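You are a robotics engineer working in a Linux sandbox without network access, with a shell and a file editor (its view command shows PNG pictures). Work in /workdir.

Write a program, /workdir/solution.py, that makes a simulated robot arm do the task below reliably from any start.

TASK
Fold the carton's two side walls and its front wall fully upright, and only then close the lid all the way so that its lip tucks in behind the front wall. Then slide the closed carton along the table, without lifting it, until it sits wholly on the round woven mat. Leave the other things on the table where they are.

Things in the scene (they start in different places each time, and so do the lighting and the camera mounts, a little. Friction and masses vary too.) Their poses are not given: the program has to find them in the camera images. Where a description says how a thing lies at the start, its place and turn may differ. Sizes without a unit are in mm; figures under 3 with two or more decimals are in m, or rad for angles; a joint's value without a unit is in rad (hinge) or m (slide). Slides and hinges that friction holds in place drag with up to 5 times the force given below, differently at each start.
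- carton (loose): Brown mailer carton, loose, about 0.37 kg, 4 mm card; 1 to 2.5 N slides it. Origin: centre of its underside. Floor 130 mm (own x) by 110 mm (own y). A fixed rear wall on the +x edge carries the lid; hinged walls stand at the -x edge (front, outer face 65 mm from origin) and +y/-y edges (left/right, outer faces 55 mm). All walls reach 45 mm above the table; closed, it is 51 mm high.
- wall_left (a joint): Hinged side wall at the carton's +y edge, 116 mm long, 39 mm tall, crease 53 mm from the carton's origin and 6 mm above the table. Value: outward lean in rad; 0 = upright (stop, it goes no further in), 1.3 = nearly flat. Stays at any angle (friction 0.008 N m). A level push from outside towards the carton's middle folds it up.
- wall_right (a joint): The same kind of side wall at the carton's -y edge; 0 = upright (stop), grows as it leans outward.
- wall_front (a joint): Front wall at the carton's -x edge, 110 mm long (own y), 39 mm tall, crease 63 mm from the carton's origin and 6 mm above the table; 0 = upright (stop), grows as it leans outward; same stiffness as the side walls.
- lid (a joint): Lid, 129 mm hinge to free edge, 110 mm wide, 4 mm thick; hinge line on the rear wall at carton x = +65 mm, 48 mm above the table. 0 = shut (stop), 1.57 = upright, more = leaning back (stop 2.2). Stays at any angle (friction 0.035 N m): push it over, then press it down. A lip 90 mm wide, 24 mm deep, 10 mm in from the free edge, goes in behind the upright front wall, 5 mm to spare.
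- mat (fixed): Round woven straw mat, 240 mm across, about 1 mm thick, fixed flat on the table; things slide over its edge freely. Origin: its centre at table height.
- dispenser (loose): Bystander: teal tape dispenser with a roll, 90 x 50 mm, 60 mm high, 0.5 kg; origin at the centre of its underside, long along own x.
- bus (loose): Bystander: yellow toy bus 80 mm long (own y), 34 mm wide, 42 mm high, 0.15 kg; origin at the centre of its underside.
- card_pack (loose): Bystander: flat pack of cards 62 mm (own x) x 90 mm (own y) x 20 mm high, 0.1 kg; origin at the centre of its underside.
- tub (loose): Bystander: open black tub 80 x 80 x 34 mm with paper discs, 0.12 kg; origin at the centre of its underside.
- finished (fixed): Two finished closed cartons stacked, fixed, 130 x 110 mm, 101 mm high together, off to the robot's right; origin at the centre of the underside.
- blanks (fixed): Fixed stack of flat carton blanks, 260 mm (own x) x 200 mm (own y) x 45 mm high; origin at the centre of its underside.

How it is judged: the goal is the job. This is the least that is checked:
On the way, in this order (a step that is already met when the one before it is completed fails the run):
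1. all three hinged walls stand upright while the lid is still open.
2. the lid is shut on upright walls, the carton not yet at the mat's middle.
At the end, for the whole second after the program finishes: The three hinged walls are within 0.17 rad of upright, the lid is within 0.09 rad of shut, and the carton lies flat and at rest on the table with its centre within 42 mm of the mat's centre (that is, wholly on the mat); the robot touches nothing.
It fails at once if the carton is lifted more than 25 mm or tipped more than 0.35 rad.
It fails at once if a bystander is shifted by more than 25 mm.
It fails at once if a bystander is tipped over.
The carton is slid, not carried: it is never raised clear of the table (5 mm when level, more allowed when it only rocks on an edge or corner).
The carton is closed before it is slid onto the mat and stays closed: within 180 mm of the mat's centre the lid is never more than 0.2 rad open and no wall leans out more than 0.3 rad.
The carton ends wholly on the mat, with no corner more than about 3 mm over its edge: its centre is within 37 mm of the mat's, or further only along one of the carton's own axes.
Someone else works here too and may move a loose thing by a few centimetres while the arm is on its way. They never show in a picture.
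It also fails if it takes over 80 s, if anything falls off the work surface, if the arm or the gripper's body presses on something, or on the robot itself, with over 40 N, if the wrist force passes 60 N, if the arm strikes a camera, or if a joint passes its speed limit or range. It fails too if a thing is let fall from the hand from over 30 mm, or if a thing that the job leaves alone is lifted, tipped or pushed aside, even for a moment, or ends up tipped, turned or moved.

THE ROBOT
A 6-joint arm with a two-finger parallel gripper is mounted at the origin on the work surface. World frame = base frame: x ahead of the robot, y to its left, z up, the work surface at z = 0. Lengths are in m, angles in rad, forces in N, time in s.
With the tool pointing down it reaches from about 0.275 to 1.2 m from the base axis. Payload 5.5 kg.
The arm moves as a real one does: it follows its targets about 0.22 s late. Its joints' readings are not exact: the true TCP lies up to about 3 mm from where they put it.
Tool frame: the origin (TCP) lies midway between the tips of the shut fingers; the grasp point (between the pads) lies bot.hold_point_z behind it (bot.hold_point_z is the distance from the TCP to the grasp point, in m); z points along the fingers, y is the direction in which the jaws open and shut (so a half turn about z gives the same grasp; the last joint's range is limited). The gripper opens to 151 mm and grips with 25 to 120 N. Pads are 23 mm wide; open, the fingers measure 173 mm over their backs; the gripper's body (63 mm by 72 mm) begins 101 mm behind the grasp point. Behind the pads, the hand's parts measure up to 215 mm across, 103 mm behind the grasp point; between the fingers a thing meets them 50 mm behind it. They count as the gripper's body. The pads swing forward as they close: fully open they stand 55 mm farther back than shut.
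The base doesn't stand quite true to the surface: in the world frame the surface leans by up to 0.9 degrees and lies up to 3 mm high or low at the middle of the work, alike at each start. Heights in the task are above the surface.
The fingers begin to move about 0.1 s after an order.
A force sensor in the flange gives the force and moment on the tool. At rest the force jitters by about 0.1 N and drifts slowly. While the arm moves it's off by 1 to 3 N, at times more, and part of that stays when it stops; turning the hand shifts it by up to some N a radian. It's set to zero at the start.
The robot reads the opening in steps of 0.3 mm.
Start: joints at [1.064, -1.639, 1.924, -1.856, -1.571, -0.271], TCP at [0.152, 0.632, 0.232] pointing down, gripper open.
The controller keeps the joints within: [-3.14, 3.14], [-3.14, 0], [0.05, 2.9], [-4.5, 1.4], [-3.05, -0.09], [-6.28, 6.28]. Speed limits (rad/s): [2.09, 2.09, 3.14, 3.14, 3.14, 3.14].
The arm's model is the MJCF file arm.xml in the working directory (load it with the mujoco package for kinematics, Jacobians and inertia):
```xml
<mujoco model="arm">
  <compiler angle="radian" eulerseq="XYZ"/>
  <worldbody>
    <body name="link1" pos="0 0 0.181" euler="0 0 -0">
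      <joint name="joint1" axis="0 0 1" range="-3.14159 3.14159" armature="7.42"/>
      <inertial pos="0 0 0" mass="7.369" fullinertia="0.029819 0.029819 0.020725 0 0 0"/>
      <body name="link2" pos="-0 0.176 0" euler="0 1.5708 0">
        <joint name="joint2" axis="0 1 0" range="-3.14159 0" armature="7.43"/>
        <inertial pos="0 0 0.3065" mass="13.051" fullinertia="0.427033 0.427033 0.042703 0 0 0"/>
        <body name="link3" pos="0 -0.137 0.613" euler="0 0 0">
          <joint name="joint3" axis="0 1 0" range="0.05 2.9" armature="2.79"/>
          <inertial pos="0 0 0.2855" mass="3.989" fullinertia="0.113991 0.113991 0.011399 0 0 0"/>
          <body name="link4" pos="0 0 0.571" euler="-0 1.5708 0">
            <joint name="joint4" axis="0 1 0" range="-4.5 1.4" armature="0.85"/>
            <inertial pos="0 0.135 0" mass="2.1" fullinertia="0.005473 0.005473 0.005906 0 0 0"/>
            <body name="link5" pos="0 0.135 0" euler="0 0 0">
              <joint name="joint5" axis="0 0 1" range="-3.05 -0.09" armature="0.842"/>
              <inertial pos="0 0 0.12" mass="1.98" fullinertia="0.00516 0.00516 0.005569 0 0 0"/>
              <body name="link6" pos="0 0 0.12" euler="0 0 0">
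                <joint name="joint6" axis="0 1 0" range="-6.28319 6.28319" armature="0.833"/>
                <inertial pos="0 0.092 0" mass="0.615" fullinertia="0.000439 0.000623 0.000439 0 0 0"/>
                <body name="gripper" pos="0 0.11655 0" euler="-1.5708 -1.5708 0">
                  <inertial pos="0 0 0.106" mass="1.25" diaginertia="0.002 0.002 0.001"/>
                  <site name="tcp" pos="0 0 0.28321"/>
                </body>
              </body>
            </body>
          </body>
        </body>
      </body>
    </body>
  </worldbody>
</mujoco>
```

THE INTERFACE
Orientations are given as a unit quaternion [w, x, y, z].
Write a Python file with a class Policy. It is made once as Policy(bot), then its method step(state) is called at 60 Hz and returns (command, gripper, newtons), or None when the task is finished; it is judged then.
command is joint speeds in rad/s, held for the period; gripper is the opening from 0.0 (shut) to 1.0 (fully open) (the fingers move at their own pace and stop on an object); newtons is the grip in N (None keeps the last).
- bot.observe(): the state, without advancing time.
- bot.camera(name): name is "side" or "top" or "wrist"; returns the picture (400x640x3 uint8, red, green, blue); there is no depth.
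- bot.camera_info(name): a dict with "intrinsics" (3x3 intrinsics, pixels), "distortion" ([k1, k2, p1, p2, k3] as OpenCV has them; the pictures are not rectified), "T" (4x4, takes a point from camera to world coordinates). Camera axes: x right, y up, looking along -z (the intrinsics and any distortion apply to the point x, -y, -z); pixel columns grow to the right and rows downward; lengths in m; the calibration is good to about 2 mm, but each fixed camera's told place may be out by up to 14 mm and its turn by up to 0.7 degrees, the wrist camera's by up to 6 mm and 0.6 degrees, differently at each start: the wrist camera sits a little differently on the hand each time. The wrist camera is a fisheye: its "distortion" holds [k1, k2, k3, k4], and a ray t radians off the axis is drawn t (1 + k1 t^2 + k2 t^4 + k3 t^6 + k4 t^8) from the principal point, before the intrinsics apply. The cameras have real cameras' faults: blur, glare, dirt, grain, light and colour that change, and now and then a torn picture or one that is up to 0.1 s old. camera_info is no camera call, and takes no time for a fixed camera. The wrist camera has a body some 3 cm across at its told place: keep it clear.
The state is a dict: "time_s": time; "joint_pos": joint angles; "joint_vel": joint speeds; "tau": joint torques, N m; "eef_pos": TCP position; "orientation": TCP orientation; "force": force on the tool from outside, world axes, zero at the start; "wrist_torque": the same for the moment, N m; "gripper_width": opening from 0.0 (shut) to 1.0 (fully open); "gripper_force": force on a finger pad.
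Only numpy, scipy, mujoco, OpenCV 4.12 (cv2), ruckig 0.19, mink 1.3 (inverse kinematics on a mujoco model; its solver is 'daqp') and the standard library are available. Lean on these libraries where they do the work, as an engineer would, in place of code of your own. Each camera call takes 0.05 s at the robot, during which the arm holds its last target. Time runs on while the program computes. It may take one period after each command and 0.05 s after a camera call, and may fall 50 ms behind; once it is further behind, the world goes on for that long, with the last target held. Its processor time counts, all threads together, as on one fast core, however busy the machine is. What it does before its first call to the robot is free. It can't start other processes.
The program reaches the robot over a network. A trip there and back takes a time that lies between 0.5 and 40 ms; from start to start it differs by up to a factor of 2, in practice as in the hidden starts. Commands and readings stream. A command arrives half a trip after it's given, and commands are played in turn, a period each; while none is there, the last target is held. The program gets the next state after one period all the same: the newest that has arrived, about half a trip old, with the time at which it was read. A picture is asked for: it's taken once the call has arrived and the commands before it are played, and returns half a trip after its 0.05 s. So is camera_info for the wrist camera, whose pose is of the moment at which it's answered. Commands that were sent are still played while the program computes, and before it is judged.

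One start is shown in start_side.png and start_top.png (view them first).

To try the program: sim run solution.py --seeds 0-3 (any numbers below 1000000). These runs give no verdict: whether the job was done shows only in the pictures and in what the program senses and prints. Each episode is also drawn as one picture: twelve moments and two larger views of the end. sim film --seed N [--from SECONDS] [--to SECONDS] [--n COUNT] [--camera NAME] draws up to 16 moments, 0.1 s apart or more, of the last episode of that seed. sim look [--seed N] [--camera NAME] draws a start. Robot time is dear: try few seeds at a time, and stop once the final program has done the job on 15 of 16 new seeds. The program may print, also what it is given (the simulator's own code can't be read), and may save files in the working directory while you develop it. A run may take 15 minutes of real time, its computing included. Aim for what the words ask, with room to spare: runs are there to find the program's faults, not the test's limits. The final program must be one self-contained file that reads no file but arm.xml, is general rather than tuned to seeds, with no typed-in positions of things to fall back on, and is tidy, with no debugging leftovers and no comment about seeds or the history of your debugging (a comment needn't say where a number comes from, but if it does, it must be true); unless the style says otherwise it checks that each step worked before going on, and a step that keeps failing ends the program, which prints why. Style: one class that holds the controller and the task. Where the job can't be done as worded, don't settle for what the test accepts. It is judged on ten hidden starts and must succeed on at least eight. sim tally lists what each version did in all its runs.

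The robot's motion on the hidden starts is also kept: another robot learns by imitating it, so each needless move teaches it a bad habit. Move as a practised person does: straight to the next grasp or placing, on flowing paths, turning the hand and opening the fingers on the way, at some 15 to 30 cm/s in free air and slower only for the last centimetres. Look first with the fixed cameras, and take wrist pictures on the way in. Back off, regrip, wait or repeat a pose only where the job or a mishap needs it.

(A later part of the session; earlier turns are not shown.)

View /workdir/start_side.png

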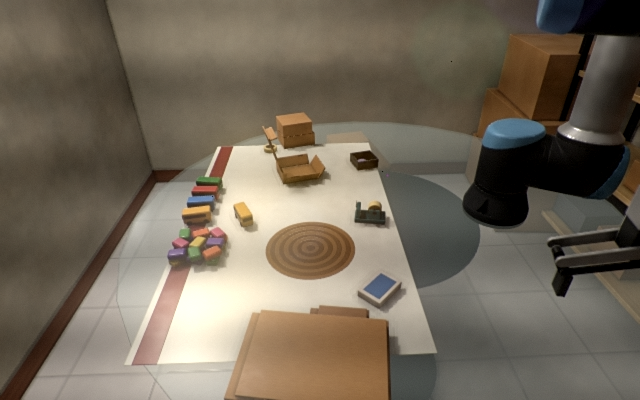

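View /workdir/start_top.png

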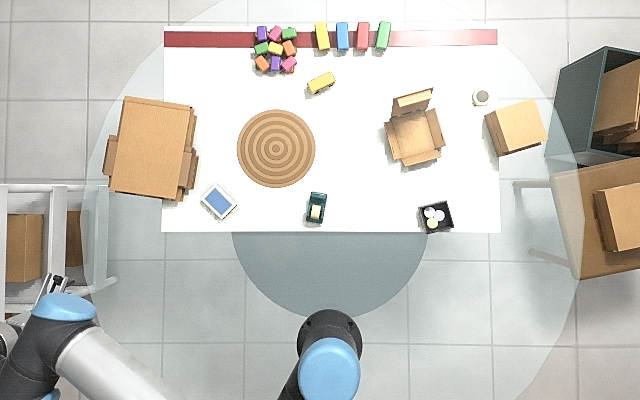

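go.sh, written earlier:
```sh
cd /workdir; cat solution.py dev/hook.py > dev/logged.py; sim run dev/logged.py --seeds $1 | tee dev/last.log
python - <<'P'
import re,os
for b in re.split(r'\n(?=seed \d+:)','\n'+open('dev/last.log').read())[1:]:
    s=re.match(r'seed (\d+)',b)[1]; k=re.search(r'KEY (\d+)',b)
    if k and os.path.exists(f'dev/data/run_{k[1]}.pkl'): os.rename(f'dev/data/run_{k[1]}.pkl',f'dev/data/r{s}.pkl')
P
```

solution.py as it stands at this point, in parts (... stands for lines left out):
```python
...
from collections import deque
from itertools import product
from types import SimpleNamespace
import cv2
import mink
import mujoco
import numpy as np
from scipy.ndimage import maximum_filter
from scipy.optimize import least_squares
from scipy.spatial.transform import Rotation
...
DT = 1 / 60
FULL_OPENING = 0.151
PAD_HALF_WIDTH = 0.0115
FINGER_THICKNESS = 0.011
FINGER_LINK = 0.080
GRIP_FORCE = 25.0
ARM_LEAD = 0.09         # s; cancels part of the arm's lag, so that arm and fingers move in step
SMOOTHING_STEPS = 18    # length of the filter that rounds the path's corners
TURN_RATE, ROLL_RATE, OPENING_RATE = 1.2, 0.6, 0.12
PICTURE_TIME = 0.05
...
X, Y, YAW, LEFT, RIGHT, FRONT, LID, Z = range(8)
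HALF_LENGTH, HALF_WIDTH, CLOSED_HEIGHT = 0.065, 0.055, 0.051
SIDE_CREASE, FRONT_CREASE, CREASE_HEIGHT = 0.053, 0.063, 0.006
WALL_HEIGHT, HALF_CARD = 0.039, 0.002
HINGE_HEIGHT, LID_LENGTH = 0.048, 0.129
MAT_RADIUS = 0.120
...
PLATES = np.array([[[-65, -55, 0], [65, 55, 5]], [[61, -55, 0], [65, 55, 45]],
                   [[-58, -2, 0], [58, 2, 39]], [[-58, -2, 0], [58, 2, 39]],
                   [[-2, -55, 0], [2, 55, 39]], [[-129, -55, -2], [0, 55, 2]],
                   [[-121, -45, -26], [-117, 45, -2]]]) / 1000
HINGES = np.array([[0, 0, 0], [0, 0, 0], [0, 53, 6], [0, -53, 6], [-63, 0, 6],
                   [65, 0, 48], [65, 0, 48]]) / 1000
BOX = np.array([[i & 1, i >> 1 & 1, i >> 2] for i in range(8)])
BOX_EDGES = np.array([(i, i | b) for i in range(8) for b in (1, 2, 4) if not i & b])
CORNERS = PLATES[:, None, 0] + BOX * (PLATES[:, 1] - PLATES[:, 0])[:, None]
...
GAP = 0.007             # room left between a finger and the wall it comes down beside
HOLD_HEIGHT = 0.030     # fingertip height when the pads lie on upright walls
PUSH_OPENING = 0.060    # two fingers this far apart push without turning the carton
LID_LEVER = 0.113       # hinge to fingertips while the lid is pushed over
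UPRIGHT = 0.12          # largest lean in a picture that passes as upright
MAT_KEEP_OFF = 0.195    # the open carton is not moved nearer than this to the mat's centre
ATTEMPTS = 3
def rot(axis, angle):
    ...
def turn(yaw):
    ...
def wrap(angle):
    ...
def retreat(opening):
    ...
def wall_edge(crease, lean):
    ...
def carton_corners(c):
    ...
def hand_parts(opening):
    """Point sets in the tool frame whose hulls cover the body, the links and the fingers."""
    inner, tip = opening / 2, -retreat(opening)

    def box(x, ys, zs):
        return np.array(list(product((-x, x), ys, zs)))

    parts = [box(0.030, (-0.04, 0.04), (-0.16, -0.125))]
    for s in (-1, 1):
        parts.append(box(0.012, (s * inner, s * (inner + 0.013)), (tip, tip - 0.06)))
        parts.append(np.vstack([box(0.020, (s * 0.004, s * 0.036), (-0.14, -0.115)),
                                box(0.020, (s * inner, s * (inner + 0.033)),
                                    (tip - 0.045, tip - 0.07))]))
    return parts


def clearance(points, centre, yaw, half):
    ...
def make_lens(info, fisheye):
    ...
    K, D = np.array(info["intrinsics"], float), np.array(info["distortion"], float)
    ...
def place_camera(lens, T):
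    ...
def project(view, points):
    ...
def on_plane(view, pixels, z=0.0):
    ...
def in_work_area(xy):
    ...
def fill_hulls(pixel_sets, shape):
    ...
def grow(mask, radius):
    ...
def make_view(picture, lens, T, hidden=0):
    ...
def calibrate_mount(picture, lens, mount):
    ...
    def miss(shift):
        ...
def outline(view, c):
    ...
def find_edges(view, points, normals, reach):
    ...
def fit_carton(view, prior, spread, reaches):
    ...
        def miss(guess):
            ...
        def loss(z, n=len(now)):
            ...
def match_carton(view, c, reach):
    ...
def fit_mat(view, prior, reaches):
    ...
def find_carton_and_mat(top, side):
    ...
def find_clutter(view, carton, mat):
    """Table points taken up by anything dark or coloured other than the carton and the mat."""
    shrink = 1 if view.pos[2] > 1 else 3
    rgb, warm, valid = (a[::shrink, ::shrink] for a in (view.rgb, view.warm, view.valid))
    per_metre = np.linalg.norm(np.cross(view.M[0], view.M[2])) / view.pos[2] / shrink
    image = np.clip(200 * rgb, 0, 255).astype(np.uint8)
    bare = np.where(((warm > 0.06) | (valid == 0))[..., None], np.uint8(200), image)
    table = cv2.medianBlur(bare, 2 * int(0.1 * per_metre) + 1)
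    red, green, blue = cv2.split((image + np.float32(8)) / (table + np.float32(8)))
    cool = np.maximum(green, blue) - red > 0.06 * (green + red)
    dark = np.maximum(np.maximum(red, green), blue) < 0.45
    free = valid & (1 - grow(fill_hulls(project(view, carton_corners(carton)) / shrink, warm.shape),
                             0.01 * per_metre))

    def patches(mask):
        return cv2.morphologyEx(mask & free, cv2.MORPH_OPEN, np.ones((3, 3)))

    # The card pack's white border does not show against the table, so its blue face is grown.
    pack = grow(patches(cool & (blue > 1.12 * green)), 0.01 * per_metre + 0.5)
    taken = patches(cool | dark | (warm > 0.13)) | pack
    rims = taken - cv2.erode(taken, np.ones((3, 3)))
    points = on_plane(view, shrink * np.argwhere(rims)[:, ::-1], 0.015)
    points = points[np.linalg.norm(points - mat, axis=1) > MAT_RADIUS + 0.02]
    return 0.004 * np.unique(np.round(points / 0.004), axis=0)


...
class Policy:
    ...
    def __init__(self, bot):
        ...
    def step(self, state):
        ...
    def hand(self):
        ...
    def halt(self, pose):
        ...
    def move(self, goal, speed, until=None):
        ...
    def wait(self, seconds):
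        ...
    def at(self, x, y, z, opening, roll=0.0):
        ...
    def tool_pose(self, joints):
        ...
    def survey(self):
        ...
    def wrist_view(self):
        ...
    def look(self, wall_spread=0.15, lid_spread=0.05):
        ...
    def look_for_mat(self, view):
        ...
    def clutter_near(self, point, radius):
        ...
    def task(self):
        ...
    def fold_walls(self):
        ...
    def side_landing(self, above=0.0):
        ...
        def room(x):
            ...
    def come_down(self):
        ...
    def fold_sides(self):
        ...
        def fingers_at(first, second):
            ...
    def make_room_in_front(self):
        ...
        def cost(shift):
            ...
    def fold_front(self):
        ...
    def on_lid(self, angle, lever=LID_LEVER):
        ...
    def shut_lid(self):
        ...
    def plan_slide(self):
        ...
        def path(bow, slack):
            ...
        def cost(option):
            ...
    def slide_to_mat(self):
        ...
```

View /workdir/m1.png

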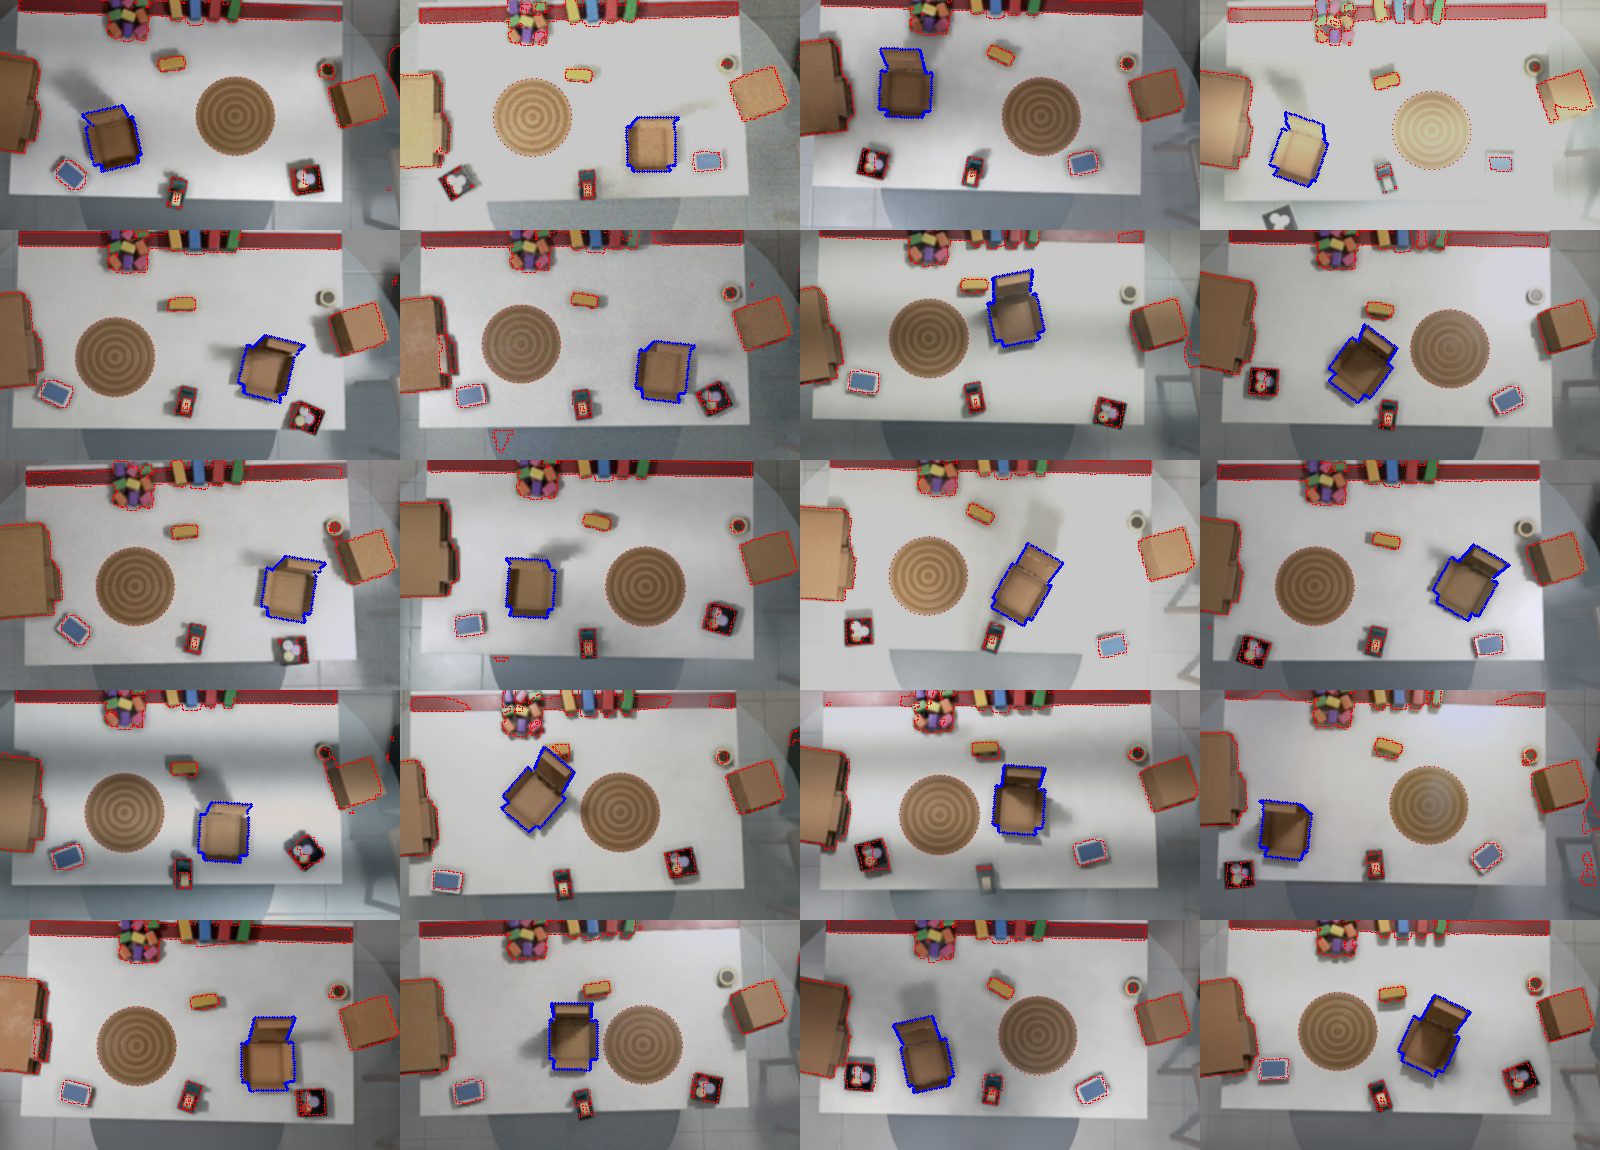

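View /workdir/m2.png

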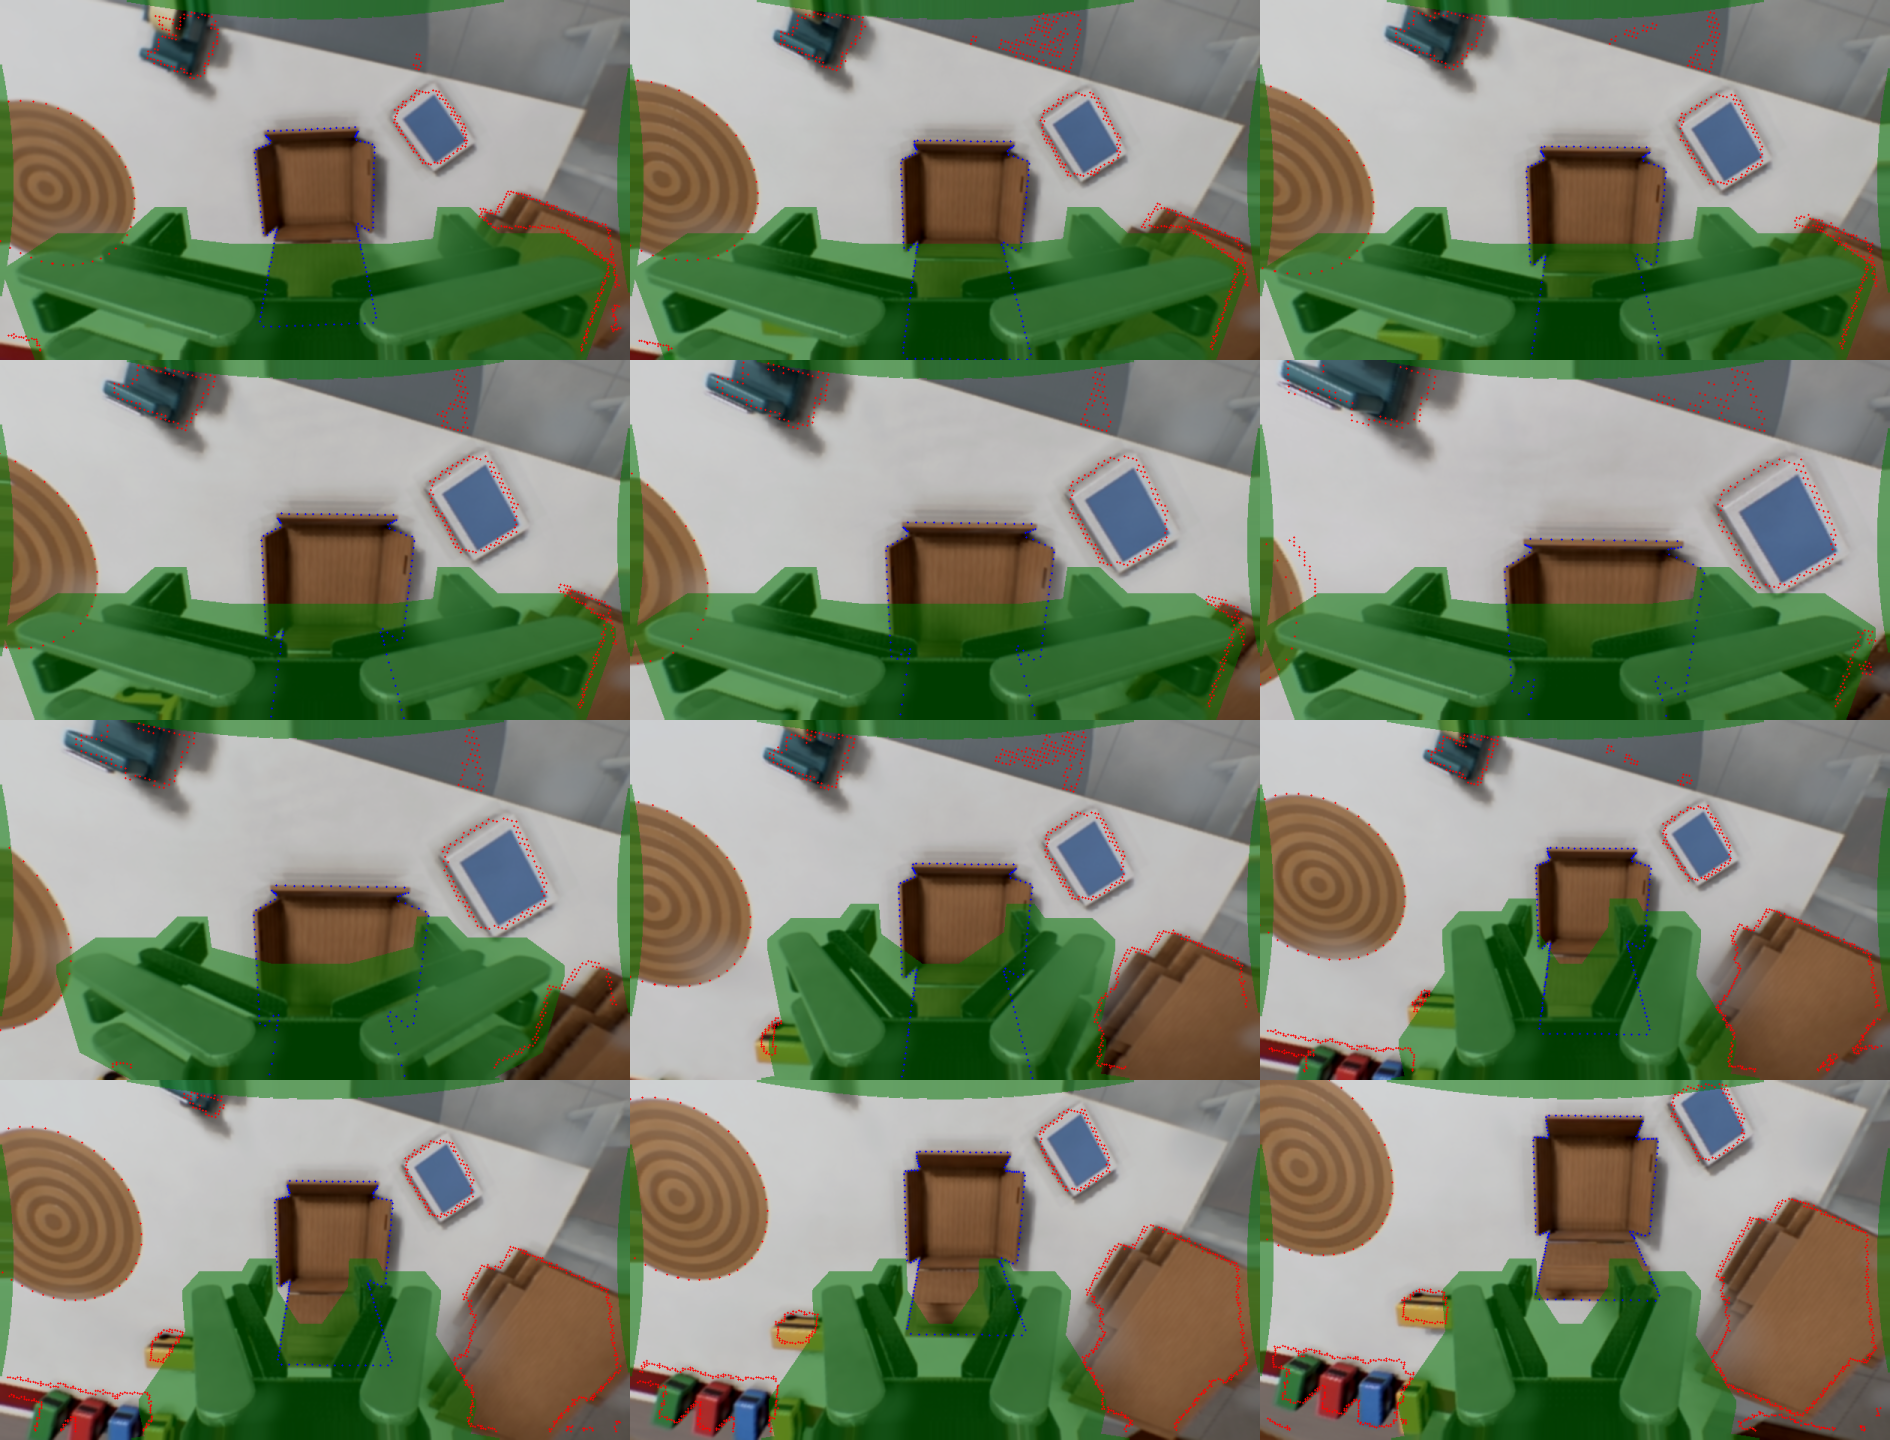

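```bash
cd /workdir; python - <<'E'
t=open('solution.py').read()
t=t.replace("parts = [box(0.030, (-0.04, 0.04), (-0.16, -0.125))]","parts = [box(0.030, (-0.04, 0.04), (-0.17, -0.135))]")
t=t.replace("box(0.020, (s * 0.004, s * 0.036), (-0.14, -0.115))","box(0.018, (s * 0.006, s * 0.036), (-0.145, -0.125))")
t=t.replace("""box(0.020, (s * inner, s * (inner + 0.033)),
                                    (tip - 0.045, tip - 0.07))""","""box(0.018, (s * inner, s * (inner + 0.033)),
                                    (tip - 0.048, tip - 0.07))""")
t=t.replace("np.where(((warm > 0.06) | (valid == 0))[..., None], np.uint8(200), image)","np.where(warm[..., None] > 0.06, np.uint8(200), image)")
open('solution.py','w').write(t)
E
bash dev/go.sh 8-9
```

```text
seed 8: ran (19.32 s, 0.12 s of it while the program computed)
  peaks (forces smoothed over 0.04 s; joint_speed as a share of its limit): {'wrist_N': 14.72, 'joint_speed': 0.56}; upsets: ['carton was moved 16 mm at 2.3 s']
  printed:
    KEY 701003 [ 0.488  0.181  0.248  0.533  0.393  0.396  1.678 -0.   ] [ 0.573 -0.181] mount [  88.098    2.035 -221.268] n 3
      2.51 fit z=0.212 [ 0.497  0.201  0.238  0.518  0.399  0.419  1.681 -0.002] 0.97
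           mat [ 0.569 -0.173] 0.41
      3.05 fit z=0.151 [ 0.498  0.201  0.236  0.515  0.411  0.421  1.681 -0.002] 0.96
           mat [ 0.567 -0.174] 0.18
      3.49 fit z=0.106 [ 0.497  0.201  0.239  0.497  0.404  0.42   1.681 -0.001] 0.99
    3.49-5.24 fold_sides hand [ 28.658 107.386] F [-8.8 -4.9 -2.6] [ 2.3  1.7 24.4] g 34.3
    5.24-7.38 fold_front hand [34.255 60.019] F [-5.9 -1.7 -1.1] [0.8 1.5 3.2] g 34.3
      8.62 fit z=0.200 [ 0.505  0.206  0.234 -0.012  0.037  0.008  1.67  -0.002] 0.97
           mat [ 0.57  -0.172] 0.52
    8.62-12.51 shut_lid hand [51.81  60.019] F [-0.1 -1.3 -2. ] [3.9 1.7 4.1] g 1.8
      13.23 fit z=0.070 [ 0.502  0.203  0.232 -0.012  0.037  0.005  0.003  0.   ] 1.0
           mat [ 0.574 -0.172] 0.52
    12.51-18.02 slide_to_mat hand [104.644 132.043] F [-5.5 -1.1 -8.8] [3.1 4.7 9.6] g 7.7
    end 18.02 [ 0.571 -0.172  0.105  0.232 -0.001  0.132] mat [ 0.57  -0.172] max cpu [0.049 0.066 0.08  0.327]
seed 9: ran (20.3 s, 0.13 s of it while the program computed)
  peaks (forces smoothed over 0.04 s; joint_speed as a share of its limit): {'wrist_N': 13.32, 'joint_speed': 0.48}; upsets: ['carton was moved 22 mm at 3.4 s']
  printed:
    KEY 324720 [ 0.487 -0.198 -0.018  0.455  0.45   0.268  1.596 -0.   ] [0.588 0.156] mount [  86.273   -2.246 -220.887] n 3
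      3.62 fit z=0.212 [ 0.456 -0.214 -0.024  0.488  0.506  0.328  1.635 -0.003] 1.0
           mat [0.577 0.15 ] 0.24
      4.09 fit z=0.153 [ 0.457 -0.214 -0.023  0.494  0.506  0.335  1.642 -0.004] 0.98
      4.53 fit z=0.105 [ 0.457 -0.214 -0.027  0.501  0.509  0.334  1.642 -0.003] 1.0
    4.53-6.34 fold_sides hand [ 28.605 107.386] F [-6.8 -3.2 -2.4] [ 0.9  4.5 18.2] g 34.5
    6.34-8.41 fold_front hand [34.435 60.019] F [-6.7 -0.7 -0.2] [0.6 1.5 4.6] g 34.6
      9.64 fit z=0.200 [ 0.463 -0.214 -0.025  0.017  0.023 -0.006  1.615 -0.005] 1.0
           mat [0.575 0.151] 0.66
    9.64-13.47 shut_lid hand [51.236 60.019] F [-0.9 -1.  -1.6] [3.3 1.1 4.4] g 2.1
      14.20 fit z=0.070 [ 0.463 -0.214 -0.026  0.017  0.031  0.001 -0.    -0.001] 0.97
           mat [0.574 0.15 ] 0.45
    13.47-19.00 slide_to_mat hand [104.722 132.043] F [-2.7 -5.3 -8.8] [4.  2.2 7.6] g 7.0
    end 19.0 [ 0.576  0.151  0.105 -0.026 -0.     0.132] mat [0.575 0.151] max cpu [0.049 0.069 0.071 0.372]
seed 8 drawn, picture: /workdir/pics/film_26_8.png
seed 9 drawn, picture: /workdir/pics/film_26_9.png
2 run
```

View /workdir/pics/film_26_8.png

```bash
cd /workdir; cat > dev/plot.py <<'E'
import pickle,sys,cv2,numpy as np
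ims=[]
for s in sys.argv[1:]:
    d=pickle.load(open(f'/workdir/dev/data/r{s}.pkl','rb')); L=d['log']; t=L[:,0]
    R=np.array([[np.cos(L[:,4]),np.sin(L[:,4])],[-np.sin(L[:,4]),np.cos(L[:,4])]]); F=np.einsum('ijn,nj->ni',R,L[:,13:15])
    sp=np.r_[0,np.linalg.norm(np.diff(L[:,7:10],axis=0),axis=1)/np.maximum(np.diff(t),1e-3)]
    rows=[('Fx Fy Fz grip',[F[:,0],F[:,1],L[:,15],L[:,16]],-10,15,5),('z ref,z,w,speed (mm)',[L[:,3]*1e3,L[:,9]*1e3,L[:,12]*1e3,sp*1e3],0,320,50)]
    for name,ys,lo,hi,g in rows:
        H=260;im=np.full((H,1800,3),255,np.uint8);X=lambda t:t*1800/(L[-1,0]+.1);Y=lambda y:H-(np.clip(y,lo,hi)-lo)/(hi-lo)*H
        for k in range(int(t[-1])+1): cv2.line(im,(int(X(k)),0),(int(X(k)),H),(220,)*3);cv2.putText(im,str(k),(int(X(k)),H-3),0,.4,(0,0,0))
        for k in np.arange(lo,hi,g): cv2.line(im,(0,int(Y(k))),(1800,int(Y(k))),(220,)*3);cv2.putText(im,str(k),(0,int(Y(k))),0,.4,(0,0,0))
        for y,c in zip(ys,[(0,0,255),(0,160,0),(255,0,0),(0,0,0)]): cv2.polylines(im,[np.c_[X(t),Y(y)].astype(np.int32)],False,c)
        cv2.putText(im,s+' '+name,(40,15),0,.5,(0,0,0)); ims.append(im)
cv2.imwrite('/workdir/m1.png',np.vstack(ims))
E
python dev/plot.py 8 9; sim film --seed 8 --from 3.3 --to 7.8 --n 16 --camera wrist
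```

View /workdir/m1.png

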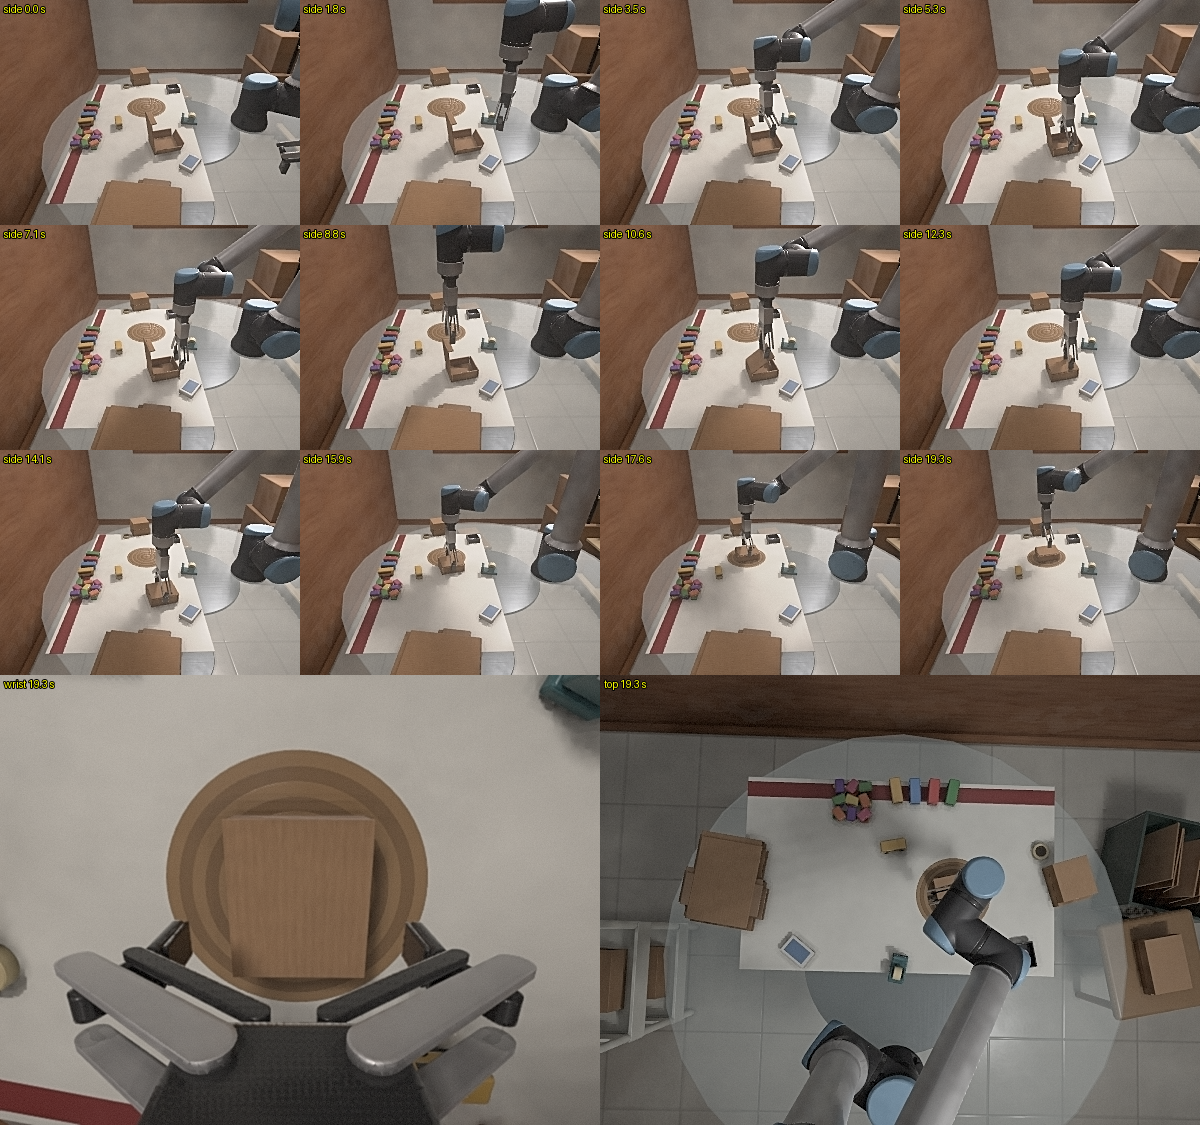

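```text
picture: /workdir/pics/part_0_8.png
```

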